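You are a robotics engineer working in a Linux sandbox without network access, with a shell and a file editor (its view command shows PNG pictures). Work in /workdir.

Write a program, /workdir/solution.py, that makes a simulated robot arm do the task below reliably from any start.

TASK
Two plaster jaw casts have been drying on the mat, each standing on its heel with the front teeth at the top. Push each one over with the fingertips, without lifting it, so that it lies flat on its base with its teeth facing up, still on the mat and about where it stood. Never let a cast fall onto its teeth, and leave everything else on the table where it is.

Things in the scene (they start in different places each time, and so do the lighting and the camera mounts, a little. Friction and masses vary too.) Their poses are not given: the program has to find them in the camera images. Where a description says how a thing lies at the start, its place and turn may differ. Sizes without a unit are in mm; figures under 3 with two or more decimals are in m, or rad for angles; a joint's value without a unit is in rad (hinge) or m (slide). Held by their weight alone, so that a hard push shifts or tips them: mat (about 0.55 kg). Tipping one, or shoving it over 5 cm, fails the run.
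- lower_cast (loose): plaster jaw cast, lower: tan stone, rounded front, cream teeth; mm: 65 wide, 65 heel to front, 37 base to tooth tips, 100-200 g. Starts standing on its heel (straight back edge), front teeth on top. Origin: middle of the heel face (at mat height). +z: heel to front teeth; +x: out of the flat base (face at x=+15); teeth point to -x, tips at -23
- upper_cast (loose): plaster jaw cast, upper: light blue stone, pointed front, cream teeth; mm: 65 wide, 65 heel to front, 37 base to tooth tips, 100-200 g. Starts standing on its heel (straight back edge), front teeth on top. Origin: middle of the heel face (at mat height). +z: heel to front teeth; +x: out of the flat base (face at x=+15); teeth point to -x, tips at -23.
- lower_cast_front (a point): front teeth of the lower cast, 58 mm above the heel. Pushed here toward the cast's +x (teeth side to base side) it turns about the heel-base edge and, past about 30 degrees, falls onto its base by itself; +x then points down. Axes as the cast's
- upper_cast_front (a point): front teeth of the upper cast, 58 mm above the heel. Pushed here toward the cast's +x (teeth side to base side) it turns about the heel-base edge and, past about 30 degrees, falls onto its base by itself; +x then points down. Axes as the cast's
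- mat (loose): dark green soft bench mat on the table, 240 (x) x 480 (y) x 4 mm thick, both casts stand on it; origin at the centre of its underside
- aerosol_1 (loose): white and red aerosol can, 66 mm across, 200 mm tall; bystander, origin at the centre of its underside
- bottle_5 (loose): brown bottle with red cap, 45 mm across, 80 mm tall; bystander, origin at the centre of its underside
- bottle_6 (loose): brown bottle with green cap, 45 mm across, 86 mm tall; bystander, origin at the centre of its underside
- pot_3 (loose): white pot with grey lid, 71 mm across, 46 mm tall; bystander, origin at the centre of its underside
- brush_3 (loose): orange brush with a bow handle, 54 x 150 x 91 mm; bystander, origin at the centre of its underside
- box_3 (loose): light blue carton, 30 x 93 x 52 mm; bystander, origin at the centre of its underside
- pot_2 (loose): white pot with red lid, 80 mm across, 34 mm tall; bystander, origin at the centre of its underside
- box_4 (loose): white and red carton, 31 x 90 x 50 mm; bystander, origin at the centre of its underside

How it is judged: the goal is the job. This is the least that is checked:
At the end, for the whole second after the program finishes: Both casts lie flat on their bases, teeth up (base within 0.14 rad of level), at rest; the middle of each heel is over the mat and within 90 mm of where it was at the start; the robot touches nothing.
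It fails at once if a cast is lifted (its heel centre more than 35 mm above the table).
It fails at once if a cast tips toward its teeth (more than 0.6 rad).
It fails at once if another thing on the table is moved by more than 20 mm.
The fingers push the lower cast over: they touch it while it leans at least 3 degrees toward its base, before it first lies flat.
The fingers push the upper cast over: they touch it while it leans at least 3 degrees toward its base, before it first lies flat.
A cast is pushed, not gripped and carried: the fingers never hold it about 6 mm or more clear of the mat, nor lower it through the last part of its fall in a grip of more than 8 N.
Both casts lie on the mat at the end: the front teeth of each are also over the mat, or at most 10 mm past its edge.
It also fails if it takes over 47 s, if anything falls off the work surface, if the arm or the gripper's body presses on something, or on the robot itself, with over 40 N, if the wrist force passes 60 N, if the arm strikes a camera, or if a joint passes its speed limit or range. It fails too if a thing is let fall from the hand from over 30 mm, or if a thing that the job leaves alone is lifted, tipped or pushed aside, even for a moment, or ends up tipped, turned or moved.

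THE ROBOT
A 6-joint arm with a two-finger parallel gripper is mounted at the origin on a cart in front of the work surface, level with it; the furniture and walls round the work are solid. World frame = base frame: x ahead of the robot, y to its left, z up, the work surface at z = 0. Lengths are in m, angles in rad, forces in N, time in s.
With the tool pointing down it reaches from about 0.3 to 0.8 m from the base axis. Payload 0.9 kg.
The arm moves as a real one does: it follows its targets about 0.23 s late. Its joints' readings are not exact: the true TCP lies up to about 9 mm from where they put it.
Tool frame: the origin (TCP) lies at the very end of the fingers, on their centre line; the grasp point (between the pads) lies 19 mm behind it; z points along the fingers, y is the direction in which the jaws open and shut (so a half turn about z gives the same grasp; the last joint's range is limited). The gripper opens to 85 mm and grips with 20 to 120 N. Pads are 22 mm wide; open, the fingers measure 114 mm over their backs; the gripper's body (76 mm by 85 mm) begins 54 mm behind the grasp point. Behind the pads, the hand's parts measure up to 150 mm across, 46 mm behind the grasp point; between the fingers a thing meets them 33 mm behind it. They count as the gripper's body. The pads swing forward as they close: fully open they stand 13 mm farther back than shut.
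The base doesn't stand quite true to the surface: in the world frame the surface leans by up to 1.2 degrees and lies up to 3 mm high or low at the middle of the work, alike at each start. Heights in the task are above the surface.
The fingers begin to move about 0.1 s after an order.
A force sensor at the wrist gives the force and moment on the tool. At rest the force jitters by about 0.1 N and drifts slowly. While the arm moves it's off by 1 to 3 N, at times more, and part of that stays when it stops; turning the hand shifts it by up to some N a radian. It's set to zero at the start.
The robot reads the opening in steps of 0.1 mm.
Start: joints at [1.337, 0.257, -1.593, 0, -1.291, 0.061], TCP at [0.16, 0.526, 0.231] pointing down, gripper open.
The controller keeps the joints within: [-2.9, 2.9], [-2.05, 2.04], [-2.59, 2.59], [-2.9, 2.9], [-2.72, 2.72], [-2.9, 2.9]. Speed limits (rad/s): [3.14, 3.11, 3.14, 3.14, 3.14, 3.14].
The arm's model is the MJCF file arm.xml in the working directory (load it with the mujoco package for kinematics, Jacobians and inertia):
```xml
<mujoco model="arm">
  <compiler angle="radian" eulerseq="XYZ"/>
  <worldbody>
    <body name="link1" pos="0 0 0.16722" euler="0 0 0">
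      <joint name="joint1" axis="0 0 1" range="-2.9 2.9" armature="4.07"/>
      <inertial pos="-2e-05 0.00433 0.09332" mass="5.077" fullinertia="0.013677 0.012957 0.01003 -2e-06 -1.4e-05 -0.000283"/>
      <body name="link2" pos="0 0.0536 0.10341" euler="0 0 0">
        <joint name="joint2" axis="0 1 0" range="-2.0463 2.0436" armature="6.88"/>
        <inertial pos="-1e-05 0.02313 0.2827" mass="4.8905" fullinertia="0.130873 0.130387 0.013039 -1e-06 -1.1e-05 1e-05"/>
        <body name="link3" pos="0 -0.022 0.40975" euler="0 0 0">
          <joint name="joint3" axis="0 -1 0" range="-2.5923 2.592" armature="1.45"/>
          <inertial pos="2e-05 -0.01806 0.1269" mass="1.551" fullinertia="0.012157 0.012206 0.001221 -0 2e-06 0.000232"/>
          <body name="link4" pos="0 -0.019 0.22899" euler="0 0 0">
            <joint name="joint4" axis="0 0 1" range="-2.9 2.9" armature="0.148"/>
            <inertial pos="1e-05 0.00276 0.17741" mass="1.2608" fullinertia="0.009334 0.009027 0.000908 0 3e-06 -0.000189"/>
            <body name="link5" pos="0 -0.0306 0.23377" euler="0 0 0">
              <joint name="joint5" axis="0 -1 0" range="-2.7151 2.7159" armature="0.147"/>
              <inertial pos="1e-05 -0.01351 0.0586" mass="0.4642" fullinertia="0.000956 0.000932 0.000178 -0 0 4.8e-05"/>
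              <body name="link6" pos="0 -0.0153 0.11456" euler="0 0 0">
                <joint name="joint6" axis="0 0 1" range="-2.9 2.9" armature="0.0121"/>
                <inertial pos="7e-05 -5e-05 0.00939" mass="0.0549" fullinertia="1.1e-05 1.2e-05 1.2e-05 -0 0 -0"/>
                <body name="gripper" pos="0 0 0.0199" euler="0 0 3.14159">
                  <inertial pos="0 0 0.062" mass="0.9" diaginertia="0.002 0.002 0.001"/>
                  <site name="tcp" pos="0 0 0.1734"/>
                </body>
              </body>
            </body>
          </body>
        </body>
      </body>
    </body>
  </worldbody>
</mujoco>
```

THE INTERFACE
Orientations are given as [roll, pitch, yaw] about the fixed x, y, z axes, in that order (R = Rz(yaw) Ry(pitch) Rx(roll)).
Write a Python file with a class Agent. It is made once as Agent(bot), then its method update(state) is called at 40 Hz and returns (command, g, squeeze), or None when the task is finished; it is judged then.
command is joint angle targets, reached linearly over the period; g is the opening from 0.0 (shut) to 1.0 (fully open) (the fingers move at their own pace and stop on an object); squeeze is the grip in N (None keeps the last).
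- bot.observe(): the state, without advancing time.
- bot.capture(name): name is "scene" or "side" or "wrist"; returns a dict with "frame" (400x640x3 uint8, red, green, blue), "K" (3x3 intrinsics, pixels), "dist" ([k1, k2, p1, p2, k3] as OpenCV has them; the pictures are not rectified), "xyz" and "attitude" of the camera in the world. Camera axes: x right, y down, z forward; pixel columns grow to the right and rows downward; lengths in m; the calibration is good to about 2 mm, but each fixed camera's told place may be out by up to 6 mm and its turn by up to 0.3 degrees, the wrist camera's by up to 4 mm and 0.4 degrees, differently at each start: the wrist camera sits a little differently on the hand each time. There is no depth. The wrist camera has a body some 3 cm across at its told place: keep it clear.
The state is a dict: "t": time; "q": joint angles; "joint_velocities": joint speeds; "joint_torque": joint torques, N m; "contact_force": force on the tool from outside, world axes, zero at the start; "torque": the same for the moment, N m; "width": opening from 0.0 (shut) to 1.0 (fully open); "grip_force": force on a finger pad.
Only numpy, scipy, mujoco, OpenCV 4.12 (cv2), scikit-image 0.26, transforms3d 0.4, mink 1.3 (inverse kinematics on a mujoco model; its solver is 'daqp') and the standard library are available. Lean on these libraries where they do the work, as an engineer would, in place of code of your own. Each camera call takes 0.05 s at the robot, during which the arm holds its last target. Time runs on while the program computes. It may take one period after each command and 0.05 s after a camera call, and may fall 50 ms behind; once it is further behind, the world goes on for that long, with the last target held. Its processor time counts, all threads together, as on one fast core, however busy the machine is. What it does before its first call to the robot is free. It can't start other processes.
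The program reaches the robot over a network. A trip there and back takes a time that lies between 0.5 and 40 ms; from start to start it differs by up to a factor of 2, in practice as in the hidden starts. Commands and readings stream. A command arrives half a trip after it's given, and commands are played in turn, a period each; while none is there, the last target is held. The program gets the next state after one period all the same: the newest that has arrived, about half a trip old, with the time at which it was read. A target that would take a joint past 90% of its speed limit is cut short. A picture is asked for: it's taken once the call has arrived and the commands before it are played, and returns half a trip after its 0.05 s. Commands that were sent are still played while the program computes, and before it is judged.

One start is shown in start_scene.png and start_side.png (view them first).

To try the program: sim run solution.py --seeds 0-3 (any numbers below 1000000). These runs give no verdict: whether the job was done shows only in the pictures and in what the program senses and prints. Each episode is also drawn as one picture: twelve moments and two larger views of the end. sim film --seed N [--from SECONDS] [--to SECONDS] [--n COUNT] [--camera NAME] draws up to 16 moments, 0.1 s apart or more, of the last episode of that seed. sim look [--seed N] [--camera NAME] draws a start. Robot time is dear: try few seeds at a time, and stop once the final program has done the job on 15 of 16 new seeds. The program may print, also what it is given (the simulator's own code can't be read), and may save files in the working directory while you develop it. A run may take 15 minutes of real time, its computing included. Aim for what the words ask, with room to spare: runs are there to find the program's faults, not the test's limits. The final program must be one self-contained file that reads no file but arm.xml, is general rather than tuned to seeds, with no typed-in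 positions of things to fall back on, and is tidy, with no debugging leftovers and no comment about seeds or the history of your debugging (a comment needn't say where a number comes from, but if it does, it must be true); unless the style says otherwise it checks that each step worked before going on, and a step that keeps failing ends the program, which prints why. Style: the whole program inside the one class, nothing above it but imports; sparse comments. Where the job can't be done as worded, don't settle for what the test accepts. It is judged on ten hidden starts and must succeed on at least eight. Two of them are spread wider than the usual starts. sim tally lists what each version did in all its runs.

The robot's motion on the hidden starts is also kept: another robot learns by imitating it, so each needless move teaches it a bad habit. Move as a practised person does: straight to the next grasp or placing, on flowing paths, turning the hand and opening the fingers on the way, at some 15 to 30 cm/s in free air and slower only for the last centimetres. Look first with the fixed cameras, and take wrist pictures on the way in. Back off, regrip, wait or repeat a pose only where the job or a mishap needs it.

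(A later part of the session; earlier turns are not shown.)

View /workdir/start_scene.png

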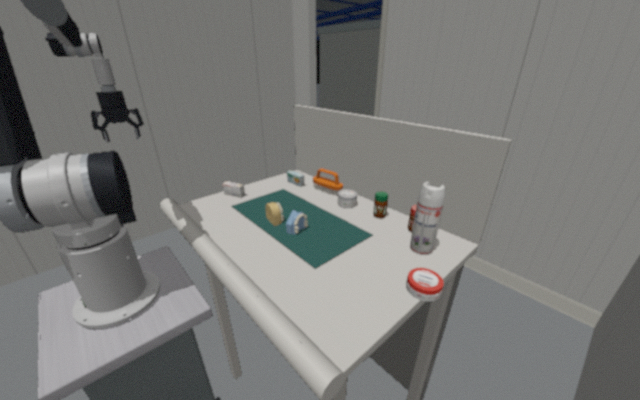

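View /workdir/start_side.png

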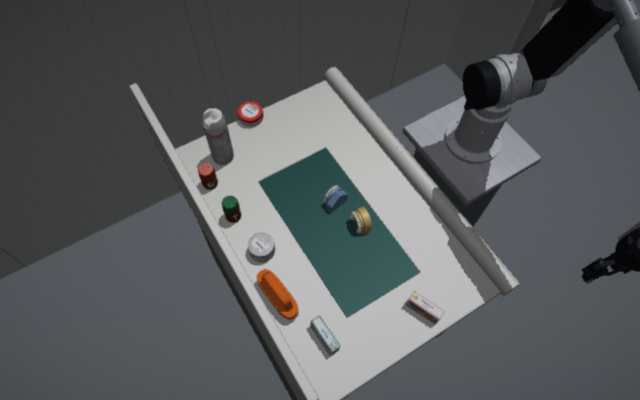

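```bash
cd /workdir; python - <<'E'
import pickle,numpy as np
p,l=pickle.load(open('data/survey.pkl','rb'))
t=np.array([a[0]['t'] for a in l]);q=np.array([a[0]['q'] for a in l]);c=np.array([a[1] for a in l])
T=np.arange(0,t[-1],.005)
tt=np.c_[t,t+.0249].ravel(); 
for j in (0,1,2,4,5):
    u=np.interp(T,tt,np.c_[np.r_[c[0,j],c[:-1,j]],c[:,j]].ravel());best=[]
    from scipy.signal import lfilter
    for tau in np.arange(.08,.25,.01):
      for t2 in (.001,.02,.04,.06):
        y=u-u[0]
        for x in (tau,t2): a=np.exp(-.005/x);y=lfilter([1-a],[1,-a],y)
        for d in np.arange(0,.16,.01): best.append((np.std(np.interp(t-d,T,y)+u[0]-q[:,j]),tau,t2,d))
    print(j,np.round(min(best),4))
print([(round(a[0]['t'],2),round(a[0]['width'],2)) for a in l[:50:4]])
E
cat > solution.py <<'E'
from collections import deque
from itertools import permutations
from types import SimpleNamespace

import cv2
import mink
import mujoco
import numpy as np
from scipy.optimize import approx_fprime, least_squares
from scipy.spatial.transform import Rotation


class Agent:
    """Finds both casts, slides one along the mat if it has no room to fall, and pushes each over.

    A cast's pose is [x, y, z, yaw] of the middle of its heel; a fallen cast keeps the pose it
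    would have if stood up again. The hand's is [x, y, z, yaw, opening], always pointing down.
    """

    DT = 0.025
    LEAD = 0.15
    FAST, NEAR, PUSH, TURN, JAWS = 0.28, 0.15, 0.07, 1.6, 0.1
    STROKE = 0.085
    MAT_HALF, MAT_TOP = np.array([0.12, 0.24]), 0.004
    BASE_X, GUM_X, TEETH_X, FRONT_Z = 0.015, -0.015, -0.023, 0.058
    FINGER_HALF, STANDOFF, HOVER = 0.011, 0.011, 0.11
    CAGE_WIDE, CAGE_SNUG, CAGE_Z = 0.057, 0.042, 0.02
    STONE = {"lower": (1.13, 1.0, 0.71), "upper": (0.8, 1.0, 1.2)}
    PATCH, PATCH_SPAN, SEARCH = 72, 0.18, 14
    GOOD_FIT, BUMP, TRIES = 0.15, 15.0, 5

    class Failure(Exception):
        pass

    class Bump(Exception):
        pass

    def __init__(self, bot):
        cv2.setNumThreads(1)
        self.bot = bot
        model = mujoco.MjModel.from_xml_path("arm.xml")
        self.target, self.measured = mink.Configuration(model), mink.Configuration(model)
        self.task = mink.FrameTask("tcp", "site", position_cost=1.0, orientation_cost=0.3)
        self.limits = [mink.ConfigurationLimit(model)]
        window = np.hanning(19)[1:-1]
        self.smoothing = window / window.sum()
        self.casts = [self.model_cast(name) for name in self.STONE]
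        self.hand_mask = None
        self.free_force = None
        self.script = self.run()

    def update(self, state):
        self.state = state
        try:
            return next(self.script, None)
        except self.Failure as why:
            print(f"Stopped: {why}")
            return None

    # The job

    def run(self):
        self.start_from_here(self.state["width"] * self.STROKE)
        self.survey()
        self.calibrate_wrist()
        try:
            for cast, shift in self.plan():
                yield from self.lay_down(cast, shift)
        except self.Failure:
            yield from self.settle()
            raise
        yield from self.settle()
        print("Both casts lie on their bases on the mat.")

    def lay_down(self, cast, shift):
        goal = self.place(cast.pose, [shift, 0, 0])

        def shortfall():
            gap = self.local(cast.pose - cast.bias, goal)[0]
            return gap if abs(gap) > 0.008 else 0.0

        for _ in range(self.TRIES):
            sliding = bool(shortfall())
            yield from self.approach(cast, sliding)
            if sliding != bool(shortfall()):
                continue
            try:
                if sliding:
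                    yield from self.slide(cast, shortfall())
                    continue
                yield from self.topple(cast)
            except self.Bump:
                print(f"The hand met something hard at the {cast.name} cast; backing off.")
                self.start_from_here(self.goal[4])
                yield from self.glide(self.NEAR, [*self.goal[:2], cast.pose[2] + self.HOVER])
            if (yield from self.has_fallen(cast)):
                return
        raise self.Failure(f"the {cast.name} cast still stands after {self.TRIES} tries")

    def approach(self, cast, sliding):
        """Fly to above the cast and measure it from the wrist on the way in."""
        x = (self.BASE_X + self.TEETH_X) / 2 if sliding else self.wind_up()
        self.quarter = self.choose_turn(cast, x, sliding)
        yield from self.glide(self.FAST, self.place(cast.pose, [x, 0, self.HOVER]),
                              cast.pose[3] + self.quarter, self.CAGE_WIDE if sliding else 0.0)
        for _ in self.trail.copy():
            rotation, tip = self.tool()
            ahead, aside, _ = (cast.pose[:3] - tip) @ rotation
            if -0.02 < ahead < 0.085 and abs(aside) < 0.11:
                break
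            yield self.tick()
        for _ in range(2):
            pose, misfit = self.fit(self.look("wrist"), cast, cast.pose)
            if misfit < self.GOOD_FIT:
                if not cast.seen:
                    cast.bias, cast.seen = pose - cast.pose, True
                cast.pose = pose
                return
            yield from self.settle()
        raise self.Failure(f"the wrist camera does not see the {cast.name} cast standing")

    def wind_up(self):
        return self.TEETH_X - self.STANDOFF - self.FINGER_HALF

    def choose_turn(self, cast, x, sliding):
        """The least turn that keeps the camera and knuckles over the mat, where nothing tall is."""
        stand = cast.pose - cast.bias
        spots = self.place(stand, [[x, 0, 0], [self.BASE_X, 0, 0]])
        bulk = np.array([[0.095, 0, 0], [0.03, 0.065, 0], [0.03, -0.065, 0],
                         [-0.03, 0.065, 0], [-0.03, -0.065, 0]])
        bearing = np.arctan2(spots[0, 1], spots[0, 0])
        options = []
        for quarter in (np.pi / 2, -np.pi / 2) if sliding else (0.0, np.pi / 2, -np.pi / 2):
            last_joint = self.wrap(bearing - cast.pose[3] - quarter)
            yaw = bearing - last_joint
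            room = min(self.mat_margin(self.place([*spot, yaw], bulk)).min() for spot in spots)
            cost = abs(yaw - self.goal[3]) + 60 * max(0.0, -room - 0.015)
            options.append((cost + 100 * (abs(last_joint) > 2.6), yaw - cast.pose[3]))
        return min(options)[1]

    def slide(self, cast, shift):
        """Push the standing cast low with one finger; the other stands by so that it cannot tip."""
        middle = (self.BASE_X + self.TEETH_X) / 2
        end = middle + shift + np.sign(shift) * (self.CAGE_SNUG - self.BASE_X + self.TEETH_X) / 2
        yield from self.stroke(cast, self.NEAR, middle, 0.09, self.CAGE_WIDE)
        self.free_force = self.state["contact_force"]
        yield from self.stroke(cast, self.NEAR, middle, 0.05)
        yield from self.stroke(cast, self.PUSH * 1.5, middle, self.CAGE_Z)
        yield from self.stroke(cast, self.PUSH, middle, self.CAGE_Z, self.CAGE_SNUG)
        yield from self.stroke(cast, self.PUSH, end, self.CAGE_Z)
        yield from self.stroke(cast, self.PUSH, middle + shift, self.CAGE_Z, self.CAGE_WIDE)
        yield from self.stroke(cast, self.NEAR, middle + shift, 0.095)
        self.free_force = None
        cast.pose[:3] = self.place(cast.pose, [shift, 0, 0])

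    def topple(self, cast):
        """Follow the front teeth along their arc about the heel's edge until the cast falls."""
        overlap = 0.013
        yield from self.stroke(cast, self.NEAR, self.wind_up(), 0.09, 0.0)
        self.free_force = self.state["contact_force"]
        yield from self.stroke(cast, self.NEAR, self.wind_up(), self.FRONT_Z - overlap)
        arm = [self.TEETH_X - self.BASE_X, 0, self.FRONT_Z]
        for lean in np.radians([0, 15, 30, 45]):
            x, _, z = Rotation.from_rotvec([0, lean, 0]).apply(arm)
            x += self.BASE_X - self.FINGER_HALF
            yield from self.stroke(cast, self.PUSH, x, z - overlap)
        yield from self.stroke(cast, self.NEAR, x, self.HOVER)
        self.free_force = None

    def has_fallen(self, cast):
        for _ in range(2):
            view = self.look("wrist")
            pose, misfit = self.fit(view, cast, cast.pose, lying=True)
            if misfit < self.GOOD_FIT:
                front = self.place(pose - cast.bias, [self.BASE_X + self.FRONT_Z, 0, 0])
                if self.mat_margin(front) < -0.01:
                    raise self.Failure(f"the {cast.name} cast landed partly off the mat")
                return True
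            yield from self.settle()
        pose, misfit = self.fit(view, cast, cast.pose)
        if misfit > self.GOOD_FIT:
            raise self.Failure(f"the {cast.name} cast neither stands nor lies on its base")
        print(f"The {cast.name} cast still stands; trying again.")
        cast.pose = pose
        return False

    # Planning

    def plan(self):
        """Choose the order, and how far to slide each cast along its own x before it is pushed."""
        shifts = np.r_[0, np.arange(-0.07, -0.014, 0.005), np.arange(0.015, 0.051, 0.005)]
        best = None
        for first, second in permutations(self.casts):
            a, b = self.footprints(first, shifts), self.footprints(second, shifts)
            cost = self.lone_cost(first, a, shifts)[:, None] + self.lone_cost(second, b, shifts)
            moved = shifts != 0
            clearances = [
                (self.gap(a.lying, b.standing[:1]), 0.008),
                (self.gap(a.finger, b.standing[:1]), 0.006),
                (np.where(moved[:, None], self.gap(a.cage, b.standing[:1]), 1), 0.006),
                (np.where(moved[:, None], self.gap(a.swept, b.standing[:1]), 1), 0.006),
                (self.gap(a.lying, b.lying), 0.008),
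                (np.where(moved, self.gap(a.lying, b.cage), 1), 0.006),
                (np.where(moved, self.gap(a.lying, b.swept), 1), 0.006),
            ]
            for gap, wanted in clearances:
                cost = cost + 300 * np.maximum(0, wanted - gap)
            cost += np.linalg.norm(first.pose[:2] - self.goal[:2])
            i, j = np.unravel_index(cost.argmin(), cost.shape)
            if best is None or cost[i, j] < best[0]:
                best = cost[i, j], [(first, shifts[i]), (second, shifts[j])]
        return best[1]

    def lone_cost(self, cast, prints, shifts):
        fronts = self.place(cast.pose, np.outer(shifts + self.BASE_X + self.FRONT_Z, [1, 0, 0]))
        # A slide is only worth making if it brings the whole cast onto the mat.
        spare = np.where(shifts != 0, 0.014, 0.0)
        lack = np.maximum(0, 0.002 + spare - self.mat_margin(fronts))
        lack += np.maximum(0, spare - 0.012 - self.mat_margin(prints.lying).min(1))
        lack += np.maximum(0, -self.mat_margin(prints.standing).min(1)) * (shifts != 0)
        return 300 * lack + (shifts != 0) + 5 * abs(shifts)

    def footprints(self, cast, shifts):
        """Convex outlines on the mat, one for each shift."""
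        def box(back, front, half):
            return [[[b, -half, 0], [f, -half, 0], [f, half, 0], [b, half, 0]]
                    for b, f in zip(back, front)]

        back, front = np.minimum(shifts, 0), np.maximum(shifts, 0)
        middle, finger = (self.BASE_X + self.TEETH_X) / 2, shifts + self.wind_up()
        outlines = dict(
            standing=box(shifts + self.TEETH_X, shifts + self.BASE_X, 0.0325),
            swept=box(back + self.TEETH_X, front + self.BASE_X, 0.0325),
            cage=box(back + middle - 0.05, front + middle + 0.05, 0.018),
            finger=box(finger - 0.013, finger + 0.013, 0.013),
            lying=[[[s + self.BASE_X + z, y, 0] for y, z in cast.outline] for s in shifts])
        return SimpleNamespace(**{k: self.place(cast.pose, v) for k, v in outlines.items()})

    @staticmethod
    def gap(first, second):
        """Distance between every pair of convex outlines; negative where they overlap."""
        angles = np.linspace(0, 2 * np.pi, 120, endpoint=False)
        axes = np.array([np.cos(angles), np.sin(angles)])
        reach, start = (first[..., :2] @ axes).max(1), (second[..., :2] @ axes).min(1)
        return (start[None] - reach[:, None]).max(2)

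    def mat_margin(self, points):
        return (self.MAT_HALF - abs(self.local(self.mat, points)[..., :2])).min(-1)

    @staticmethod
    def heading(yaw):
        return cv2.Rodrigues(np.array([0.0, 0.0, yaw]))[0]

    def place(self, pose, points):
        return np.asarray(points) @ self.heading(pose[3]).T + pose[:3]

    def local(self, pose, points):
        return (points - pose[:3]) @ self.heading(pose[3])

    @staticmethod
    def wrap(angle):
        return (angle + np.pi) % (2 * np.pi) - np.pi

    # Motion

    def tool(self):
        self.measured.update(np.array(self.state["q"]))
        frame = self.measured.get_transform_frame_to_world("tcp", "site")
        return frame.rotation().as_matrix(), frame.translation()

    def start_from_here(self, opening):
        rotation, tip = self.tool()
        q = np.array(self.state["q"])
        yaw = q[0] - q[5] + self.wrap(np.arctan2(rotation[1, 0], rotation[0, 0]) - q[0] + q[5])
        self.target.update(q)
        self.goal = np.r_[tip, yaw, opening]
        self.trail = deque([self.goal] * len(self.smoothing), len(self.smoothing))
        self.free_force = None

    def tick(self):
        """One command: the goal's recent trail is averaged, which rounds the path's corners."""
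        if self.free_force is not None:
            if np.linalg.norm(self.state["contact_force"] - self.free_force) > self.BUMP:
                raise self.Bump
        self.trail.append(self.goal)
        *tip, yaw, opening = self.smoothing @ np.array(self.trail)
        rotation = mink.SO3.from_rpy_radians(np.pi, 0, yaw)
        self.task.set_target(mink.SE3.from_rotation_and_translation(rotation, np.array(tip)))
        before = self.target.q
        for _ in range(2):
            velocity = mink.solve_ik(self.target, [self.task], self.DT, "daqp", 1e-6,
                                     limits=self.limits)
            self.target.integrate_inplace(velocity, self.DT)
        q = self.target.q
        # Aiming ahead makes up for the arm's lag, so that it keeps to the path.
        command = q + (q - before) * self.LEAD / self.DT
        return command, float(np.clip(opening / self.STROKE, 0, 1)), 20.0

    def glide(self, speed, tip, yaw=None, opening=None):
        start = self.goal
        end = np.r_[tip, start[3] if yaw is None else yaw, start[4] if opening is None else opening]
        change = end - start
        duration = max(np.linalg.norm(change[:3]) / speed, abs(change[3]) / self.TURN,
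                       abs(change[4]) / self.JAWS)
        for self.goal in np.linspace(start, end, max(1, round(duration / self.DT)) + 1)[1:]:
            yield self.tick()

    def stroke(self, cast, speed, x, z, opening=None):
        tip = self.place(cast.pose, [x, 0, z])
        yield from self.glide(speed, tip, cast.pose[3] + self.quarter, opening)

    def settle(self):
        for _ in range(len(self.trail) + 4):
            yield self.tick()

    # Seeing

    def model_cast(self, name):
        """Convex pieces for the base slab, the gum and the teeth."""
        def prism(outline, low, high):
            return np.array([[x, y, z] for x in (low, high) for y, z in outline])

        def arch(foot, side_half, front_half, low, high):
            angles = np.r_[0, np.linspace(0, np.pi, 9), np.pi]
            normals = np.c_[np.cos(angles), np.sin(angles)]
            line = normals * [0.0236, 0.025] + [0, 0.032]
            line[[0, -1], 1] = foot
            half = normals * (side_half + (front_half - side_half) * normals[:, 1:] ** 2)
            edges = np.stack([line - half, line + half], 1)
            return [prism(np.vstack(pair), low, high) for pair in zip(edges, edges[1:])]

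        angles = np.linspace(0, np.pi, 11 if name == "lower" else 3)
        front = np.c_[0.0325 * np.cos(angles), 0.0335 + 0.0315 * np.sin(angles)]
        outline = np.vstack([[0.0325, 0], front, [-0.0325, 0]])
        floor = -0.005 if name == "lower" else -0.0085
        stone = [prism(outline, floor, self.BASE_X)] + arch(0, 0.0047, 0.0047, self.GUM_X, floor)
        teeth = arch(0.006, 0.004, 0.002, self.TEETH_X + 0.0005, self.GUM_X)
        ends = np.cumsum([len(piece) for piece in stone + teeth])
        pieces = [slice(a, b) for a, b in zip(np.r_[0, ends], ends)]
        return SimpleNamespace(name=name, outline=outline, points=np.vstack(stone + teeth),
                               stone=pieces[:len(stone)], teeth=pieces[len(stone):],
                               pose=None, bias=np.zeros(4), seen=False)

    def capture(self, name):
        shot = self.bot.capture(name)
        return SimpleNamespace(
            name=name, image=shot["frame"], K=np.array(shot["K"]), dist=np.array(shot["dist"]),
            R=Rotation.from_euler("xyz", shot["attitude"]).as_matrix(), eye=np.array(shot["xyz"]))

    def look(self, name):
        """A picture, with the mat's outline, its colour and the light's tint."""
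        view = self.capture(name)
        view.clear = np.ones(view.image.shape[:2], np.uint8)
        if name == "wrist":
            view.eye = view.eye + view.R @ self.mount_error
            self.mask_hand(view.clear)
        red, green, blue = cv2.split(cv2.blur(view.image, (3, 3)).astype(np.float32))
        is_mat = (red < 0.82 * green) & (blue < 1.05 * green) & (blue > 0.75 * green) & (green > 15)
        is_mat = cv2.morphologyEx(is_mat * view.clear, cv2.MORPH_OPEN, np.ones((5, 5)))
        regions, _ = cv2.findContours(is_mat, cv2.RETR_EXTERNAL, cv2.CHAIN_APPROX_SIMPLE)
        if not regions:
            raise self.Failure(f"the {name} camera does not see the mat")
        view.hull = cv2.convexHull(max(regions, key=cv2.contourArea))
        inside = cv2.fillConvexPoly(np.zeros_like(is_mat), view.hull, 1)
        rim = cv2.dilate(inside, np.ones((15, 15))) - cv2.dilate(inside, np.ones((7, 7)))
        view.on_mat = cv2.erode(inside, np.ones((5, 5)))
        view.mat = self.tint(view.image, is_mat & inside)
        view.white = self.tint(view.image, rim & view.clear & (green > 50))
        return view

    @staticmethod
    def tint(image, mask):
        pixels = image[::3, ::3][mask[::3, ::3] > 0] + 0.5
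        return np.median(pixels / pixels[:, 1:2], 0) if len(pixels) > 20 else np.ones(3)

    def unmix(self, view, pixels, name):
        """Each pixel's share of [this cast's stone, teeth, mat], whatever the shade."""
        basis = np.array([view.white * self.STONE[name], view.white * [1.21, 1.2, 1.16],
                          view.mat * 0.6])
        shares = np.maximum(cv2.transform(pixels, np.linalg.inv(basis.T)), 0)
        return np.clip(2 * shares / (shares.sum(2, keepdims=True) + 1e-3) - 0.5, 0, 1)

    @staticmethod
    def project(view, points):
        in_camera = (np.reshape(points, (-1, 3)) - view.eye) @ view.R
        return cv2.projectPoints(in_camera, np.zeros(3), np.zeros(3), view.K, view.dist)[0][:, 0]

    @staticmethod
    def back_project(view, pixels, height):
        flat = cv2.undistortPoints(np.reshape(pixels, (-1, 1, 2)).astype(float), view.K, view.dist)
        rays = cv2.convertPointsToHomogeneous(flat)[:, 0] @ view.R.T
        return view.eye + rays * (height - view.eye[2]) / rays[:, 2:]

    def survey(self):
        for name in ("side", "scene"):
            view = self.look(name)
            edge = self.back_project(view, view.hull, self.MAT_TOP)[:, :2].astype(np.float32)
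            centre, size, degrees = cv2.minAreaRect(edge)
            self.mat = np.r_[centre, 0, np.radians(degrees + 90 * (size[0] > size[1]))]
            mat_found = np.allclose(sorted(size), 2 * self.MAT_HALF, atol=0.025)
            if mat_found and all(self.find(view, cast) for cast in self.casts):
                return
        raise self.Failure("neither fixed camera shows the mat with both casts standing on it")

    def find(self, view, cast):
        left, top, width, height = cv2.boundingRect(view.hull)
        crop = np.s_[top:top + height, left:left + width]
        stone = self.unmix(view, view.image[crop].astype(np.float32), cast.name)[..., 0]
        peak = cv2.minMaxLoc(cv2.GaussianBlur(stone * view.on_mat[crop], (0, 0), 5))[3]
        x, y, _ = self.back_project(view, np.add(peak, [left, top]), 0.035)[0]
        cast.pose, misfit = self.fit(view, cast, np.array([x, y, self.MAT_TOP, 0]),
                                     turns=np.linspace(-np.pi, np.pi, 20, endpoint=False))
        return misfit < self.GOOD_FIT

    def calibrate_wrist(self):
        """Correct the wrist camera's told place by where it sees the two open pads."""
        view = self.capture("wrist")
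        rotation, tip = self.tool()
        self.mount = SimpleNamespace(K=view.K, dist=view.dist, R=rotation.T @ view.R,
                                     eye=(view.eye - tip) @ rotation)
        grey = np.log(cv2.cvtColor(view.image, cv2.COLOR_RGB2GRAY).astype(np.float32) + 20)
        rays, corners = [], []
        for y in (-self.STROKE / 2, self.STROKE / 2):
            face = np.array([[0.009, y, -0.013], [-0.009, y, -0.013], [-0.011, y, -0.04],
                             [0.011, y, -0.04], [0.009, y + np.sign(y) * 0.002, -0.013]])
            pixels = self.project(self.mount, face)
            left, top = pixels[0].astype(int) - [12, 8]
            template = np.full((30, 24), 255, np.uint8)
            outline = cv2.convexHull(np.int32((pixels - [left, top]) * 16))
            cv2.fillConvexPoly(template, outline, 0, cv2.LINE_8, 4)
            window = grey[top - 18:top + 48, left - 18:left + 42]
            match = cv2.matchTemplate(window, template.astype(np.float32), cv2.TM_CCOEFF_NORMED)
            found = pixels[0] + np.subtract(cv2.minMaxLoc(match)[3], 18)
            rays.append([*cv2.undistortPoints(found[None, None], view.K, view.dist)[0, 0], 1])
            corners.append((face[0] - self.mount.eye) @ self.mount.R)
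        depth = self.STROKE / np.linalg.norm(np.subtract(*rays))
        error = np.mean(corners, 0) - depth * np.mean(rays, 0)
        self.mount_error = error if np.linalg.norm(error) < 0.009 else np.zeros(3)
        self.mount.eye = self.mount.eye + self.mount.R @ self.mount_error

    def mask_hand(self, mask):
        inner = self.state["width"] * self.STROKE / 2
        fingers = [[[x, side * y, z] for x in (-0.012, 0.012) for z in (0.001, -0.05)
                    for y in (inner - 0.002, inner + 0.015)] for side in (-1, 1)]
        body = [[x, side * y, z] for x in (-0.015, 0.015) for side in (-1, 1)
                for y, z in ((inner + 0.03, -0.044), (0.075, -0.085))]
        for part in (*fingers, body):
            cv2.fillConvexPoly(mask, cv2.convexHull(np.int32(self.project(self.mount, part))), 0)

    def cast_frame(self, pose, lying):
        if not lying:
            return self.heading(pose[3]), pose[:3]
        fallen = np.array([[0, 0, 1], [0, 1, 0], [-1, 0, 0]])
        return self.heading(pose[3]) @ fallen, self.place(pose, [self.BASE_X, 0, self.BASE_X])

    def cut_patch(self, view, cast, pose, lying):
        """The picture round the cast as two layers, [stone, anything but mat], with weights."""
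        rotation, heel = self.cast_frame(pose, lying)
        middle = heel + rotation @ [-0.004, 0, 0.035]
        scale = view.K[0, 0] * self.PATCH_SPAN / self.PATCH / ((middle - view.eye) @ view.R[:, 2])
        corner = self.project(view, middle)[0] - scale * (self.PATCH - 1) / 2

        def cut(image):
            warp = np.c_[np.eye(2) * scale / 2, corner - scale / 4]
            fine = cv2.warpAffine(image, warp, (2 * self.PATCH,) * 2,
                                  flags=cv2.INTER_LINEAR | cv2.WARP_INVERSE_MAP)
            return fine.astype(np.float32)

        def halve(layers):
            return cv2.resize(np.dstack(layers), (self.PATCH,) * 2, interpolation=cv2.INTER_AREA)

        pixels = cut(view.image)
        shares = {name: self.unmix(view, pixels, name) for name in self.STONE}
        own = shares.pop(cast.name)
        other = cv2.dilate(cv2.blur(shares.popitem()[1][..., 0], (3, 3)), np.ones((3, 3)))
        clear = cut(view.clear) * (other < 0.6)
        return SimpleNamespace(view=view, corner=corner, scale=scale, middle=middle,
                               layers=halve([own[..., 0], 1 - own[..., 2]]),
                               weight=halve([clear, clear * cut(view.on_mat)]))

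    def draw(self, patch, cast, pose, lying):
        rotation, heel = self.cast_frame(pose, lying)
        pixels = self.project(patch.view, cast.points @ rotation.T + heel)
        pixels = np.int32((((pixels - patch.corner) / patch.scale + 0.5) * 4 - 0.5) * 16)
        coats = [(cast.teeth, (0, 255)), (cast.stone, (255, 255))]
        if (patch.view.eye - heel) @ rotation[:, 0] < self.GUM_X:
            coats.reverse()
        canvas = np.zeros((4 * self.PATCH, 4 * self.PATCH, 2), np.uint8)
        for pieces, colour in coats:
            for piece in pieces:
                cv2.fillConvexPoly(canvas, cv2.convexHull(pixels[piece]), colour, cv2.LINE_8, 4)
        small = cv2.resize(canvas, (self.PATCH,) * 2, interpolation=cv2.INTER_AREA)
        return small.astype(np.float32) / 255

    def fit(self, view, cast, guess, lying=False, turns=(0.0,)):
        """The pose at which the drawn cast best matches the picture, and the share left unmatched."""
        patch = self.cut_patch(view, cast, guess, lying)
        signal = patch.weight * patch.layers
        starts = []
        for turn in turns:
            pose = guess + [0, 0, 0, turn]
            inner = np.s_[self.SEARCH:-self.SEARCH]
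            drawn = self.draw(patch, cast, pose, lying)[inner, inner]
            cost = (cv2.matchTemplate(patch.weight, drawn ** 2, cv2.TM_CCORR)
                    - 2 * cv2.matchTemplate(signal, drawn, cv2.TM_CCORR))
            least, _, offset, _ = cv2.minMaxLoc(cost)
            pixel = patch.corner + patch.scale * (np.add(offset, (self.PATCH - 1) / 2) - self.SEARCH)
            pose[:3] += self.back_project(view, pixel, patch.middle[2])[0] - patch.middle
            starts.append((least, pose))
        start = min(starts, key=lambda item: item[0])[1]

        # Only the wrist camera is near enough to tell the height from the cast's size.
        steps = np.diag([0.001, 0.001, 0.002, 0.03])[[0, 1, 2, 3] if view.name == "wrist" else [0, 1, 3]]

        def residual(x):
            error = (self.draw(patch, cast, start + x @ steps, lying) - patch.layers) * patch.weight
            return np.r_[cv2.GaussianBlur(error, (5, 5), 0.8)[::2, ::2].ravel(), 0.02 * x]

        solution = least_squares(residual, np.zeros(len(steps)), method="lm", max_nfev=7, ftol=1e-3,
                                 jac=lambda x: approx_fprime(x, residual, 0.7))
        pose = start + solution.x @ steps
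        drawn = self.draw(patch, cast, pose, lying)
        near = cv2.dilate(drawn[..., 1], np.ones((5, 5)))[..., None]
        seen = (patch.weight * drawn).sum()
        if seen < 0.35 * drawn.sum() or abs(pose[2] - guess[2]) > 0.03:
            return pose, np.inf
        return pose, (near * patch.weight * (drawn - patch.layers) ** 2).sum() / seen
E
cat > dev/offline.py <<'E'
import sys,pickle,glob,cv2,time,numpy as np
sys.path.insert(0,'.')
from solution import Agent
np.set_printoptions(precision=1,suppress=True,linewidth=160)
d=pickle.load(open(sorted(glob.glob('data/g_*'))[0],'rb'))
class Bot:
    def capture(s,n):
        c=dict(d[n]); im=cv2.imread(f'looks/{n}_{s.s}.png')
        if im is not None: c['frame']=im[...,::-1].copy()
        return c
b=Bot();S=pickle.load(open('data/stats.pkl','rb'));E=[];ns=0
for s in range(4,120):
    b.s=s;a=Agent(b);a.state=d['state'];a.start_from_here(.085);ms=[]
    f=a.fit
    def fit(*x,**k):
        r=f(*x,**k);ms.append((x[0].name,round(float(r[1]),3)));return r
    a.fit=fit;t=time.process_time()
    try:a.survey()
    except a.Failure as e: print(s,e,ms);continue
    t1=time.process_time();a.calibrate_wrist();p=a.plan();t2=time.process_time()
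    if s<28:E.append(a.mount_error*1e3)
    ns+=any(x for c,x in p)
    print(s,[m[1] for m in ms],'dyaw',np.array([np.degrees(a.wrap(2*(c.pose[3]-a.mat[3]-S[s][c.name][2]))/2) for c in a.casts]),[(c.name,round(x*1e3)) for c,x in p],a.mount_error*1e3 if s<28 else '','ms %.0f %.0f'%((t1-t)*1e3,(t2-t1)*1e3))
print(np.mean(E,0),np.std(E,0),ns)
p,l=pickle.load(open('data/survey.pkl','rb'));W=[c for c in p if c['name']=='wrist']
for k,g in enumerate(sorted(glob.glob('data/g_*'))):
    dd=pickle.load(open(g,'rb'));b.capture=lambda n:dd[n];a=Agent(b);a.state=dd['state'];a.survey();a.calibrate_wrist();print([c.pose*[1e3,1e3,1e3,57.3] for c in a.casts],a.mount_error*1e3)
    if k==2:
        for i in (7,8,9,12,11):
            b.capture=lambda n:W[i];a.state=W[i]['state'];c=a.casts[i!=11];t=time.process_time();v=a.look('wrist');t1=time.process_time();r=a.fit(v,c,c.pose);print(i,r[0]*[1e3,1e3,1e3,57.3],r[1],t1-t,time.process_time()-t1,a.fit(v,c,c.pose,True)[1],a.fit(v,c,c.pose+[0,0,0,3.14])[1])
E
python dev/offline.py
```

```text
0 [0.0017 0.15   0.02   0.1   ]
1 [0.0024 0.14   0.001  0.13  ]
2 [0.002 0.15  0.02  0.1  ]
4 [0.0014 0.15   0.06   0.06  ]
5 [0.0021 0.16   0.001  0.1   ]
[(0.0, 1.0), (0.24, 1.0), (0.34, 0.91), (0.44, 0.75), (0.54, 0.57), (0.64, 0.39), (0.74, 0.2), (0.84, 0.02), (0.94, 0.0), (1.04, 0.0), (1.14, 0.0), (1.24, 0.0), (1.34, 0.0)]
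4 [0.041, 0.09] dyaw [1.1 1.1] [('upper', 0), ('lower', 0)] [-1.1  1.7  0.7] ms 139 17
5 [0.019, 0.135] dyaw [-0.2 -2.1] [('lower', 0), ('upper', -55)] [-2.1  2.8  2.2] ms 128 21
6 [0.024, 0.04] dyaw [0.5 0.7] [('lower', 0), ('upper', -45)] [-2.4 -1.   5.9] ms 169 18
7 [0.02, 0.043] dyaw [1.  0.9] [('upper', 0), ('lower', 0)] [-0.2 -0.3  4.5] ms 168 18
8 [0.043, 0.145] dyaw [0.2 3.5] [('lower', 0), ('upper', 0)] [ 0.1 -1.3  3.8] ms 156 19
9 [0.026, 0.057] dyaw [0.8 1.2] [('lower', -25), ('upper', 0)] [-2.5 -0.4  3.7] ms 152 17
10 [0.044, 0.055] dyaw [0.3 0.3] [('upper', -50), ('lower', 0)] [ 1.5 -2.1  0.8] ms 153 17
11 [0.02, 0.027] dyaw [0.2 0.1] [('lower', 0), ('upper', 0)] [-2.3 -3.   1.6] ms 154 18
12 [0.023, 0.035] dyaw [0.5 0.3] [('upper', 0), ('lower', 0)] [-0.9  0.6  6.6] ms 167 17
13 [0.007, 0.024] dyaw [-0.7  0.3] [('upper', 0), ('lower', 0)] [-3.2 -0.7  4.4] ms 157 18
14 [0.021, 0.033] dyaw [0.6 0.4] [('lower', 0), ('upper', 0)] [-1.9 -1.8  3. ] ms 159 18
15 [0.046, 0.074] dyaw [-1.   0.7] [('lower', 0), ('upper', 0)] [2.3 0.  5.9] ms 144 18
16 [0.055, 0.053] dyaw [0.3 0.3] [('upper', 0), ('lower', 0)] [-0.6 -2.4  4.5] ms 149 17
17 [0.023, 0.029] dyaw [-0.3 -0.2] [('lower', 0), ('upper', 0)] [-0.5  1.6  6.5] ms 152 18
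18 [0.024, 0.039] dyaw [ 0.3 -1.2] [('lower', 0), ('upper', 0)] [-1.7 -3.1  5.2] ms 160 18
19 [0.017, 0.022] dyaw [ 0.2 -0.2] [('lower', 0), ('upper', 0)] [ 0.8 -1.   3. ] ms 146 29
20 [0.016, 0.031] dyaw [-0.   0.5] [('lower', 0), ('upper', 0)] [-1.3 -0.1  5.2] ms 160 20
21 [0.015, 0.041] dyaw [-0.8  1.4] [('lower', -30), ('upper', 0)] [-1.3  0.9  5.1] ms 156 18
22 [0.047, 0.094] dyaw [-0.1 -0.5] [('lower', 0), ('upper', 0)] [-1.6 -1.1  2.3] ms 151 18
23 [0.03, 0.054] dyaw [ 1.  -0.1] [('upper', 0), ('lower', 0)] [-1.5 -2.1  5.9] ms 147 18
24 [0.041, 0.068] dyaw [0.6 4.9] [('upper', 0), ('lower', 0)] [2.1 3.1 3. ] ms 144 18
25 [0.02, 0.033] dyaw [0.5 0.1] [('upper', 0), ('lower', 0)] [ 1.4 -1.9  3.8] ms 149 18
26 [0.021, 0.043] dyaw [1.  0.7] [('lower', 0), ('upper', -50)] [-0.4 -3.4  3.8] ms 148 18
27 [0.007, 0.047] dyaw [0.  0.7] [('upper', -55), ('lower', 0)] [-3.4  0.4  2.2] ms 146 17
28 [0.01, 0.029] dyaw [-0.5  0.1] [('upper', 0), ('lower', 0)]  ms 144 7
29 [0.019, 0.038] dyaw [ 1.6 -0.9] [('upper', 0), ('lower', 0)]  ms 152 8
30 [0.009, 0.017] dyaw [ 0.1 -0.2] [('lower', 0), ('upper', 0)]  ms 172 7
31 [0.022, 0.052] dyaw [ 0.4 -0. ] [('upper', 20), ('lower', 0)]  ms 158 7
32 [0.039, 0.072] dyaw [0.7 1. ] [('lower', 0), ('upper', 0)]  ms 127 5
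33 [0.035, 0.037] dyaw [-0.2  0.8] [('upper', 0), ('lower', 0)]  ms 107 5
34 [0.044, 0.04] dyaw [ 0.4 -0.7] [('lower', 0), ('upper', 0)]  ms 107 5
35 [0.023, 0.041] dyaw [ 0.2 -3.3] [('lower', 0), ('upper', 0)]  ms 142 8
36 [0.006, 0.039] dyaw [0.5 0.1] [('upper', -45), ('lower', 0)]  ms 156 9
37 [0.022, 0.03] dyaw [-1.4  1.4] [('upper', 0), ('lower', 0)]  ms 150 8
38 [0.022, 0.048] dyaw [0.8 0.8] [('lower', -35), ('upper', -35)]  ms 153 7
39 [0.044, 0.12] dyaw [ 0.7 -2.7] [('lower', 0), ('upper', 0)]  ms 141 16
40 [0.017, 0.045] dyaw [0.5 0.2] [('lower', 0), ('upper', 0)]  ms 157 8
41 [0.021, 0.061] dyaw [-0.2  0.6] [('upper', 0), ('lower', 0)]  ms 167 10
42 [0.015, 0.035] dyaw [ 2.7 -0.5] [('upper', 0), ('lower', 0)]  ms 184 9
43 [0.018, 0.051] dyaw [-0.1 -0.2] [('upper', -20), ('lower', 0)]  ms 183 9
44 [0.018, 0.04] dyaw [0.7 0.6] [('upper', 0), ('lower', 0)]  ms 164 9
45 [0.015, 0.032] dyaw [0.6 0.9] [('lower', 0), ('upper', 0)]  ms 170 9
46 [0.021, 0.09] dyaw [2.6 1.1] [('upper', 0), ('lower', 0)]  ms 144 5
47 [0.021, 0.026] dyaw [-0.1 -1.4] [('upper', 0), ('lower', 0)]  ms 108 5
48 [0.021, 0.035] dyaw [-0.2  0.2] [('lower', 0), ('upper', 0)]  ms 110 5
49 [0.097, 0.043] dyaw [ 0.2 -0.7] [('upper', 0), ('lower', -35)]  ms 109 6
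50 [0.018, 0.031] dyaw [ 0.2 -0.4] [('upper', 0), ('lower', 0)]  ms 119 6
51 [0.043, 0.078] dyaw [-0.7 -0.9] [('lower', 0), ('upper', 0)]  ms 117 5
52 [0.009, 0.024] dyaw [-0.1 -0.7] [('upper', 0), ('lower', 0)]  ms 123 6
53 [0.021, 0.017] dyaw [-0.6  0.2] [('lower', 0), ('upper', 0)]  ms 121 5
54 [0.016, 0.032] dyaw [ 0.6 -0. ] [('lower', 0), ('upper', 0)]  ms 132 8
55 [0.03, 0.047] dyaw [-0.6 -0.2] [('lower', 0), ('upper', 0)]  ms 164 8
56 [0.042, 0.039] dyaw [0.1 0.5] [('upper', 0), ('lower', 0)]  ms 157 8
57 [0.02, 0.024] dyaw [-0.1 -1.5] [('lower', -55), ('upper', 0)]  ms 165 8
58 [0.02, 0.04] dyaw [0.6 1.3] [('lower', 0), ('upper', 0)]  ms 167 9
59 [0.026, 0.067] dyaw [-0.5 -1.2] [('lower', 0), ('upper', 0)]  ms 172 21
60 [0.015, 0.03] dyaw [0.3 0.8] [('upper', 0), ('lower', 0)]  ms 160 8
61 [0.019, 0.039] dyaw [-0.2  0. ] [('lower', 0), ('upper', 0)]  ms 158 9
62 [0.018, 0.053] dyaw [-0.2  0.7] [('lower', 0), ('upper', 0)]  ms 159 8
63 [0.029, 0.033] dyaw [-0.9  0.7] [('upper', 0), ('lower', -30)]  ms 165 8
64 [0.021, 0.068] dyaw [-0.2 -1.3] [('lower', 0), ('upper', 0)]  ms 162 8
65 [0.021, 0.02] dyaw [0.3 0.3] [('lower', 0), ('upper', -30)]  ms 168 9
66 [0.021, 0.068] dyaw [0.3 1.1] [('upper', -45), ('lower', -25)]  ms 160 8
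67 [0.014, 0.022] dyaw [ 0.4 -0.6] [('upper', 0), ('lower', 0)]  ms 162 8
68 [0.029, 0.017] dyaw [1.  0.2] [('upper', 0), ('lower', 0)]  ms 163 8
69 [0.039, 0.056] dyaw [0.3 0.6] [('upper', 0), ('lower', 0)]  ms 158 8
70 [0.018, 0.041] dyaw [0.5 0. ] [('upper', -35), ('lower', 0)]  ms 161 8
71 [0.033, 0.059] dyaw [0.1 2.4] [('lower', 0), ('upper', 0)]  ms 159 8
72 [0.032, 0.03] dyaw [-0.4  0.2] [('upper', 0), ('lower', 0)]  ms 157 8
73 [0.009, 0.022] dyaw [0.5 0.1] [('lower', 0), ('upper', 0)]  ms 159 8
74 [0.032, 0.036] dyaw [ 0.4 -1.2] [('lower', 0), ('upper', 0)]  ms 163 8
75 [0.029, 0.046] dyaw [ 0.4 -0.2] [('upper', 0), ('lower', 0)]  ms 163 8
76 [0.024, 0.014] dyaw [-0.1 -0.2] [('lower', 0), ('upper', 0)]  ms 159 8
77 [0.017, 0.044] dyaw [ 0.7 -0. ] [('upper', 0), ('lower', 0)]  ms 161 8
78 [0.044, 0.018] dyaw [0.4 0.2] [('upper', 0), ('lower', 0)]  ms 164 8
79 [0.018, 0.026] dyaw [-1.6  0.2] [('upper', 0), ('lower', 0)]  ms 164 20
80 [0.028, 0.037] dyaw [-0.3  0.2] [('upper', 0), ('lower', 0)]  ms 170 8
81 [0.014, 0.051] dyaw [-0.1 -0.8] [('upper', 0), ('lower', 0)]  ms 161 8
82 [0.042, 0.072] dyaw [ 1.2 -1.5] [('upper', 0), ('lower', 0)]  ms 163 8
83 [0.03, 0.061] dyaw [-0.2  1.1] [('upper', 0), ('lower', -30)]  ms 155 8
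84 [0.023, 0.047] dyaw [ 0.2 -0. ] [('lower', 0), ('upper', 0)]  ms 155 9
85 [0.038, 0.032] dyaw [2.2 0.2] [('upper', 0), ('lower', 0)]  ms 170 8
86 [0.035, 0.02] dyaw [0.5 0.2] [('upper', 0), ('lower', 0)]  ms 169 9
87 [0.018, 0.024] dyaw [0.3 1.3] [('lower', 0), ('upper', 0)]  ms 159 8
88 [0.016, 0.029] dyaw [0.7 0.2] [('upper', 0), ('lower', -35)]  ms 158 8
89 [0.034, 0.032] dyaw [0.2 0.4] [('upper', 0), ('lower', 0)]  ms 169 8
90 [0.013, 0.022] dyaw [-0.1 -0. ] [('lower', 0), ('upper', 0)]  ms 161 9
91 [0.011, 0.045] dyaw [-0.1  0.6] [('lower', 0), ('upper', 0)]  ms 155 8
92 [0.024, 0.026] dyaw [ 0.1 -1.2] [('upper', 0), ('lower', 0)]  ms 158 8
93 [0.042, 0.074] dyaw [-1.4 -1.9] [('lower', 0), ('upper', 0)]  ms 160 7
94 [0.017, 0.048] dyaw [-0.2  1.4] [('lower', 0), ('upper', 0)]  ms 161 8
95 [0.049, 0.061] dyaw [0.6 1. ] [('lower', 0), ('upper', 0)]  ms 158 8
96 [0.009, 0.026] dyaw [ 0.1 -0.6] [('upper', 0), ('lower', 0)]  ms 158 8
97 [0.012, 0.024] dyaw [0.6 0.1] [('upper', 0), ('lower', 0)]  ms 171 8
98 [0.041, 0.066] dyaw [0.3 0.8] [('lower', 0), ('upper', -15)]  ms 166 8
99 [0.034, 0.031] dyaw [-1.5 -0.7] [('lower', 0), ('upper', -40)]  ms 161 20
100 [0.01, 0.022] dyaw [0.  0.1] [('lower', 0), ('upper', 0)]  ms 162 8
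101 [0.046, 0.032] dyaw [ 0.8 -0.9] [('upper', 0), ('lower', 0)]  ms 155 8
102 [0.023, 0.035] dyaw [1.1 1.3] [('upper', 0), ('lower', 0)]  ms 167 8
103 [0.028, 0.05] dyaw [-0.3 -0.3] [('lower', 0), ('upper', 0)]  ms 160 7
104 [0.007, 0.019] dyaw [ 0.5 -1. ] [('lower', 0), ('upper', 0)]  ms 155 5
105 [0.028, 0.051] dyaw [-0.4 -0.2] [('upper', 0), ('lower', 0)]  ms 114 5
106 [0.026, 0.029] dyaw [-0.2  0.2] [('lower', 0), ('upper', 0)]  ms 118 5
107 [0.034, 0.058] dyaw [0.7 0.7] [('upper', 0), ('lower', 0)]  ms 120 5
108 [0.024, 0.027] dyaw [ 0.3 -0.1] [('upper', 0), ('lower', 0)]  ms 124 6
109 [0.032, 0.036] dyaw [0.4 0.2] [('lower', 0), ('upper', 0)]  ms 112 5
110 [0.012, 0.022] dyaw [-0.5  0.4] [('lower', 0), ('upper', 0)]  ms 121 7
111 [0.021, 0.02] dyaw [-0.4 -0.3] [('lower', 0), ('upper', 0)]  ms 127 6
112 [0.007, 0.033] dyaw [0.2 1.5] [('lower', -25), ('upper', 0)]  ms 116 5
113 [0.041, 0.064] dyaw [0.9 1. ] [('upper', 0), ('lower', -40)]  ms 164 9
114 [0.017, 0.073] dyaw [-0.1 -1.1] [('lower', 0), ('upper', 0)]  ms 160 7
115 [0.052, 0.084] dyaw [-1.3 -1.1] [('upper', 0), ('lower', 0)]  ms 156 9
116 [0.026, 0.039] dyaw [ 0.2 -0.5] [('upper', 0), ('lower', 0)]  ms 153 7
117 [0.068, 0.029] dyaw [1.  0.4] [('upper', 0), ('lower', -45)]  ms 187 9
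118 [0.015, 0.048] dyaw [-0.2 -0.2] [('upper', 0), ('lower', 0)]  ms 156 8
119 [0.037, 0.061] dyaw [-1.5  0.2] [('lower', 0), ('upper', 0)]  ms 163 18
[-0.9 -0.6  3.9] [1.5 1.7 1.7] 24
[array([ 448.2, -113.7,    4. ,  113.1]), array([503.7,  49.1,   4. , -21.9])] [-1.6 -2.8  2.3]
[array([ 457.2,   40.1,    4. , -182.4]), array([537. , 221.6,   4. ,  23.6])] [ 1.6 -1.8  3.1]
[array([ 559.2, -281.5,    4. ,   -2.9]), array([569.6, -36.8,   4. ,   0. ])] [-2.3 -2.4  4.5]
7 [579.5 -37.7  -3.    3.3] 0.011948196 0.0037762089999979764 0.01881876900000279 0.4016848 inf
8 [578.7 -36.2  -2.2   3. ] 0.01134792 0.0040135929999998154 0.014512106999998053 0.39689624 0.24644399
9 [579.6 -35.5  -1.5   2.8] 0.013455434 0.004486964999998122 0.01726588900000081 0.28696114 0.22398098
12 [578.7 -42.6  -4.    2.9] 0.015215617 0.004247287999998406 0.012760500999998925 0.32386333 0.22294997
11 [ 567.6 -290.    -1.5   -1.2] 0.0038307875 0.0037532319999975527 0.019138202000000604 0.3044156 inf
[array([ 500.5, -172. ,    4. ,  158.8]), array([413.3, 153.7,   4. ,  35.8])] [-1.3 -0.1  5.2]
[ WARN:0@4.851] global loadsave.cpp:275 findDecoder imread_('looks/wrist_28.png'): can't open/read file: check file path/integrity
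[ WARN:0@5.016] global loadsave.cpp:275 findDecoder imread_('looks/wrist_29.png'): can't open/read file: check file path/integrity
[ WARN:0@5.203] global loadsave.cpp:275 findDecoder imread_('looks/wrist_30.png'): can't open/read file: check file path/integrity
[ WARN:0@5.374] global loadsave.cpp:275 findDecoder imread_('looks/wrist_31.png'): can't open/read file: check file path/integrity
[ WARN:0@5.514] global loadsave.cpp:275 findDecoder imread_('looks/wrist_32.png'): can't open/read file: check file path/integrity
[ WARN:0@5.631] global loadsave.cpp:275 findDecoder imread_('looks/wrist_33.png'): can't open/read file: check file path/integrity
[ WARN:0@5.750] global loadsave.cpp:275 findDecoder imread_('looks/wrist_34.png'): can't open/read file: check file path/integrity
[ WARN:0@5.903] global loadsave.cpp:275 findDecoder imread_('looks/wrist_35.png'): can't open/read file: check file path/integrity
[ WARN:0@6.074] global loadsave.cpp:275 findDecoder imread_('looks/wrist_36.png'): can't open/read file: check file path/integrity
[ WARN:0@6.238] global loadsave.cpp:275 findDecoder imread_('looks/wrist_37.png'): can't open/read file: check file path/integrity
[ WARN:0@6.406] global loadsave.cpp:275 findDecoder imread_('looks/wrist_38.png'): can't open/read file: check file path/integrity
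[ WARN:0@6.561] global loadsave.cpp:275 findDecoder imread_('looks/wrist_39.png'): can't open/read file: check file path/integrity
[ WARN:0@6.739] global loadsave.cpp:275 findDecoder imread_('looks/wrist_40.png'): can't open/read file: check file path/integrity
[ WARN:0@6.921] global loadsave.cpp:275 findDecoder imread_('looks/wrist_41.png'): can't open/read file: check file path/integrity
[ WARN:0@7.122] global loadsave.cpp:275 findDecoder imread_('looks/wrist_42.png'): can't open/read file: check file path/integrity
[ WARN:0@7.321] global loadsave.cpp:275 findDecoder imread_('looks/wrist_43.png'): can't open/read file: check file path/integrity
[ WARN:0@7.501] global loadsave.cpp:275 findDecoder imread_('looks/wrist_44.png'): can't open/read file: check file path/integrity
[ WARN:0@7.686] global loadsave.cpp:275 findDecoder imread_('looks/wrist_45.png'): can't open/read file: check file path/integrity
[ WARN:0@7.845] global loadsave.cpp:275 findDecoder imread_('looks/wrist_46.png'): can't open/read file: check file path/integrity
[ WARN:0@7.962] global loadsave.cpp:275 findDecoder imread_('looks/wrist_47.png'): can't open/read file: check file path/integrity
[ WARN:0@8.082] global loadsave.cpp:275 findDecoder imread_('looks/wrist_48.png'): can't open/read file: check file path/integrity
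[ WARN:0@8.200] global loadsave.cpp:275 findDecoder imread_('looks/wrist_49.png'): can't open/read file: check file path/integrity
[ WARN:0@8.331] global loadsave.cpp:275 findDecoder imread_('looks/wrist_50.png'): can't open/read file: check file path/integrity
[ WARN:0@8.458] global loadsave.cpp:275 findDecoder imread_('looks/wrist_51.png'): can't open/read file: check file path/integrity
[ WARN:0@8.591] global loadsave.cpp:275 findDecoder imread_('looks/wrist_52.png'): can't open/read file: check file path/integrity
[ WARN:0@8.722] global loadsave.cpp:275 findDecoder imread_('looks/wrist_53.png'): can't open/read file: check file path/integrity
[ WARN:0@8.864] global loadsave.cpp:275 findDecoder imread_('looks/wrist_54.png'): can't open/read file: check file path/integrity
[ WARN:0@9.043] global loadsave.cpp:275 findDecoder imread_('looks/wrist_55.png'): can't open/read file: check file path/integrity
[ WARN:0@9.214] global loadsave.cpp:275 findDecoder imread_('looks/wrist_56.png'): can't open/read file: check file path/integrity
[ WARN:0@9.393] global loadsave.cpp:275 findDecoder imread_('looks/wrist_57.png'): can't open/read file: check file path/integrity
[ WARN:0@9.573] global loadsave.cpp:275 findDecoder imread_('looks/wrist_58.png'): can't open/read file: check file path/integrity
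[ WARN:0@9.762] global loadsave.cpp:275 findDecoder imread_('looks/wrist_59.png'): can't open/read file: check file path/integrity
[ WARN:0@9.949] global loadsave.cpp:275 findDecoder imread_('looks/wrist_60.png'): can't open/read file: check file path/integrity
[ WARN:0@10.121] global loadsave.cpp:275 findDecoder imread_('looks/wrist_61.png'): can't open/read file: check file path/integrity
[ WARN:0@10.295] global loadsave.cpp:275 findDecoder imread_('looks/wrist_62.png'): can't open/read file: check file path/integrity
[ WARN:0@10.474] global loadsave.cpp:275 findDecoder imread_('looks/wrist_63.png'): can't open/read file: check file path/integrity
[ WARN:0@10.650] global loadsave.cpp:275 findDecoder imread_('looks/wrist_64.png'): can't open/read file: check file path/integrity
[ WARN:0@10.832] global loadsave.cpp:275 findDecoder imread_('looks/wrist_65.png'): can't open/read file: check file path/integrity
[ WARN:0@11.006] global loadsave.cpp:275 findDecoder imread_('looks/wrist_66.png'): can't open/read file: check file path/integrity
[ WARN:0@11.182] global loadsave.cpp:275 findDecoder imread_('looks/wrist_67.png'): can't open/read file: check file path/integrity
[ WARN:0@11.358] global loadsave.cpp:275 findDecoder imread_('looks/wrist_68.png'): can't open/read file: check file path/integrity
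[ WARN:0@11.530] global loadsave.cpp:275 findDecoder imread_('looks/wrist_69.png'): can't open/read file: check file path/integrity
[ WARN:0@11.704] global loadsave.cpp:275 findDecoder imread_('looks/wrist_70.png'): can't open/read file: check file path/integrity
[ WARN:0@11.877] global loadsave.cpp:275 findDecoder imread_('looks/wrist_71.png'): can't open/read file: check file path/integrity
[ WARN:0@12.047] global loadsave.cpp:275 findDecoder imread_('looks/wrist_72.png'): can't open/read file: check file path/integrity
[ WARN:0@12.220] global loadsave.cpp:275 findDecoder imread_('looks/wrist_73.png'): can't open/read file: check file path/integrity
[ WARN:0@12.396] global loadsave.cpp:275 findDecoder imread_('looks/wrist_74.png'): can't open/read file: check file path/integrity
[ WARN:0@12.574] global loadsave.cpp:275 findDecoder imread_('looks/wrist_75.png'): can't open/read file: check file path/integrity
[ WARN:0@12.747] global loadsave.cpp:275 findDecoder imread_('looks/wrist_76.png'): can't open/read file: check file path/integrity
[ WARN:0@12.921] global loadsave.cpp:275 findDecoder imread_('looks/wrist_77.png'): can't open/read file: check file path/integrity
[ WARN:0@13.099] global loadsave.cpp:275 findDecoder imread_('looks/wrist_78.png'): can't open/read file: check file path/integrity
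[ WARN:0@13.277] global loadsave.cpp:275 findDecoder imread_('looks/wrist_79.png'): can't open/read file: check file path/integrity
[ WARN:0@13.474] global loadsave.cpp:275 findDecoder imread_('looks/wrist_80.png'): can't open/read file: check file path/integrity
[ WARN:0@13.648] global loadsave.cpp:275 findDecoder imread_('looks/wrist_81.png'): can't open/read file: check file path/integrity
[ WARN:0@13.825] global loadsave.cpp:275 findDecoder imread_('looks/wrist_82.png'): can't open/read file: check file path/integrity
[ WARN:0@13.993] global loadsave.cpp:275 findDecoder imread_('looks/wrist_83.png'): can't open/read file: check file path/integrity
[ WARN:0@14.162] global loadsave.cpp:275 findDecoder imread_('looks/wrist_84.png'): can't open/read file: check file path/integrity
[ WARN:0@14.347] global loadsave.cpp:275 findDecoder imread_('looks/wrist_85.png'): can't open/read file: check file path/integrity
[ WARN:0@14.531] global loadsave.cpp:275 findDecoder imread_('looks/wrist_86.png'): can't open/read file: check file path/integrity
[ WARN:0@14.705] global loadsave.cpp:275 findDecoder imread_('looks/wrist_87.png'): can't open/read file: check file path/integrity
[ WARN:0@14.876] global loadsave.cpp:275 findDecoder imread_('looks/wrist_88.png'): can't open/read file: check file path/integrity
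[ WARN:0@15.059] global loadsave.cpp:275 findDecoder imread_('looks/wrist_89.png'): can't open/read file: check file path/integrity
[ WARN:0@15.234] global loadsave.cpp:275 findDecoder imread_('looks/wrist_90.png'): can't open/read file: check file path/integrity
[ WARN:0@15.404] global loadsave.cpp:275 findDecoder imread_('looks/wrist_91.png'): can't open/read file: check file path/integrity
[ WARN:0@15.576] global loadsave.cpp:275 findDecoder imread_('looks/wrist_92.png'): can't open/read file: check file path/integrity
[ WARN:0@15.751] global loadsave.cpp:275 findDecoder imread_('looks/wrist_93.png'): can't open/read file: check file path/integrity
[ WARN:0@15.924] global loadsave.cpp:275 findDecoder imread_('looks/wrist_94.png'): can't open/read file: check file path/integrity
[ WARN:0@16.097] global loadsave.cpp:275 findDecoder imread_('looks/wrist_95.png'): can't open/read file: check file path/integrity
[ WARN:0@16.268] global loadsave.cpp:275 findDecoder imread_('looks/wrist_96.png'): can't open/read file: check file path/integrity
[ WARN:0@16.454] global loadsave.cpp:275 findDecoder imread_('looks/wrist_97.png'): can't open/read file: check file path/integrity
[ WARN:0@16.633] global loadsave.cpp:275 findDecoder imread_('looks/wrist_98.png'): can't open/read file: check file path/integrity
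[ WARN:0@16.809] global loadsave.cpp:275 findDecoder imread_('looks/wrist_99.png'): can't open/read file: check file path/integrity
[ WARN:0@16.997] global loadsave.cpp:275 findDecoder imread_('looks/wrist_100.png'): can't open/read file: check file path/integrity
[ WARN:0@17.165] global loadsave.cpp:275 findDecoder imread_('looks/wrist_101.png'): can't open/read file: check file path/integrity
[ WARN:0@17.346] global loadsave.cpp:275 findDecoder imread_('looks/wrist_102.png'): can't open/read file: check file path/integrity
[ WARN:0@17.522] global loadsave.cpp:275 findDecoder imread_('looks/wrist_103.png'): can't open/read file: check file path/integrity
[ WARN:0@17.690] global loadsave.cpp:275 findDecoder imread_('looks/wrist_104.png'): can't open/read file: check file path/integrity
[ WARN:0@17.813] global loadsave.cpp:275 findDecoder imread_('looks/wrist_105.png'): can't open/read file: check file path/integrity
[ WARN:0@17.940] global loadsave.cpp:275 findDecoder imread_('looks/wrist_106.png'): can't open/read file: check file path/integrity
[ WARN:0@18.070] global loadsave.cpp:275 findDecoder imread_('looks/wrist_107.png'): can't open/read file: check file path/integrity
[ WARN:0@18.204] global loadsave.cpp:275 findDecoder imread_('looks/wrist_108.png'): can't open/read file: check file path/integrity
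[ WARN:0@18.327] global loadsave.cpp:275 findDecoder imread_('looks/wrist_109.png'): can't open/read file: check file path/integrity
[ WARN:0@18.457] global loadsave.cpp:275 findDecoder imread_('looks/wrist_110.png'): can't open/read file: check file path/integrity
[ WARN:0@18.596] global loadsave.cpp:275 findDecoder imread_('looks/wrist_111.png'): can't open/read file: check file path/integrity
[ WARN:0@18.722] global loadsave.cpp:275 findDecoder imread_('looks/wrist_112.png'): can't open/read file: check file path/integrity
[ WARN:0@18.896] global loadsave.cpp:275 findDecoder imread_('looks/wrist_113.png'): can't open/read file: check file path/integrity
[ WARN:0@19.071] global loadsave.cpp:275 findDecoder imread_('looks/wrist_114.png'): can't open/read file: check file path/integrity
[ WARN:0@19.240] global loadsave.cpp:275 findDecoder imread_('looks/wrist_115.png'): can't open/read file: check file path/integrity
[ WARN:0@19.409] global loadsave.cpp:275 findDecoder imread_('looks/wrist_116.png'): can't open/read file: check file path/integrity
[ WARN:0@19.610] global loadsave.cpp:275 findDecoder imread_('looks/wrist_117.png'): can't open/read file: check file path/integrity
[ WARN:0@19.782] global loadsave.cpp:275 findDecoder imread_('looks/wrist_118.png'): can't open/read file: check file path/integrity
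[ WARN:0@19.958] global loadsave.cpp:275 findDecoder imread_('looks/wrist_119.png'): can't open/read file: check file path/integrity
```

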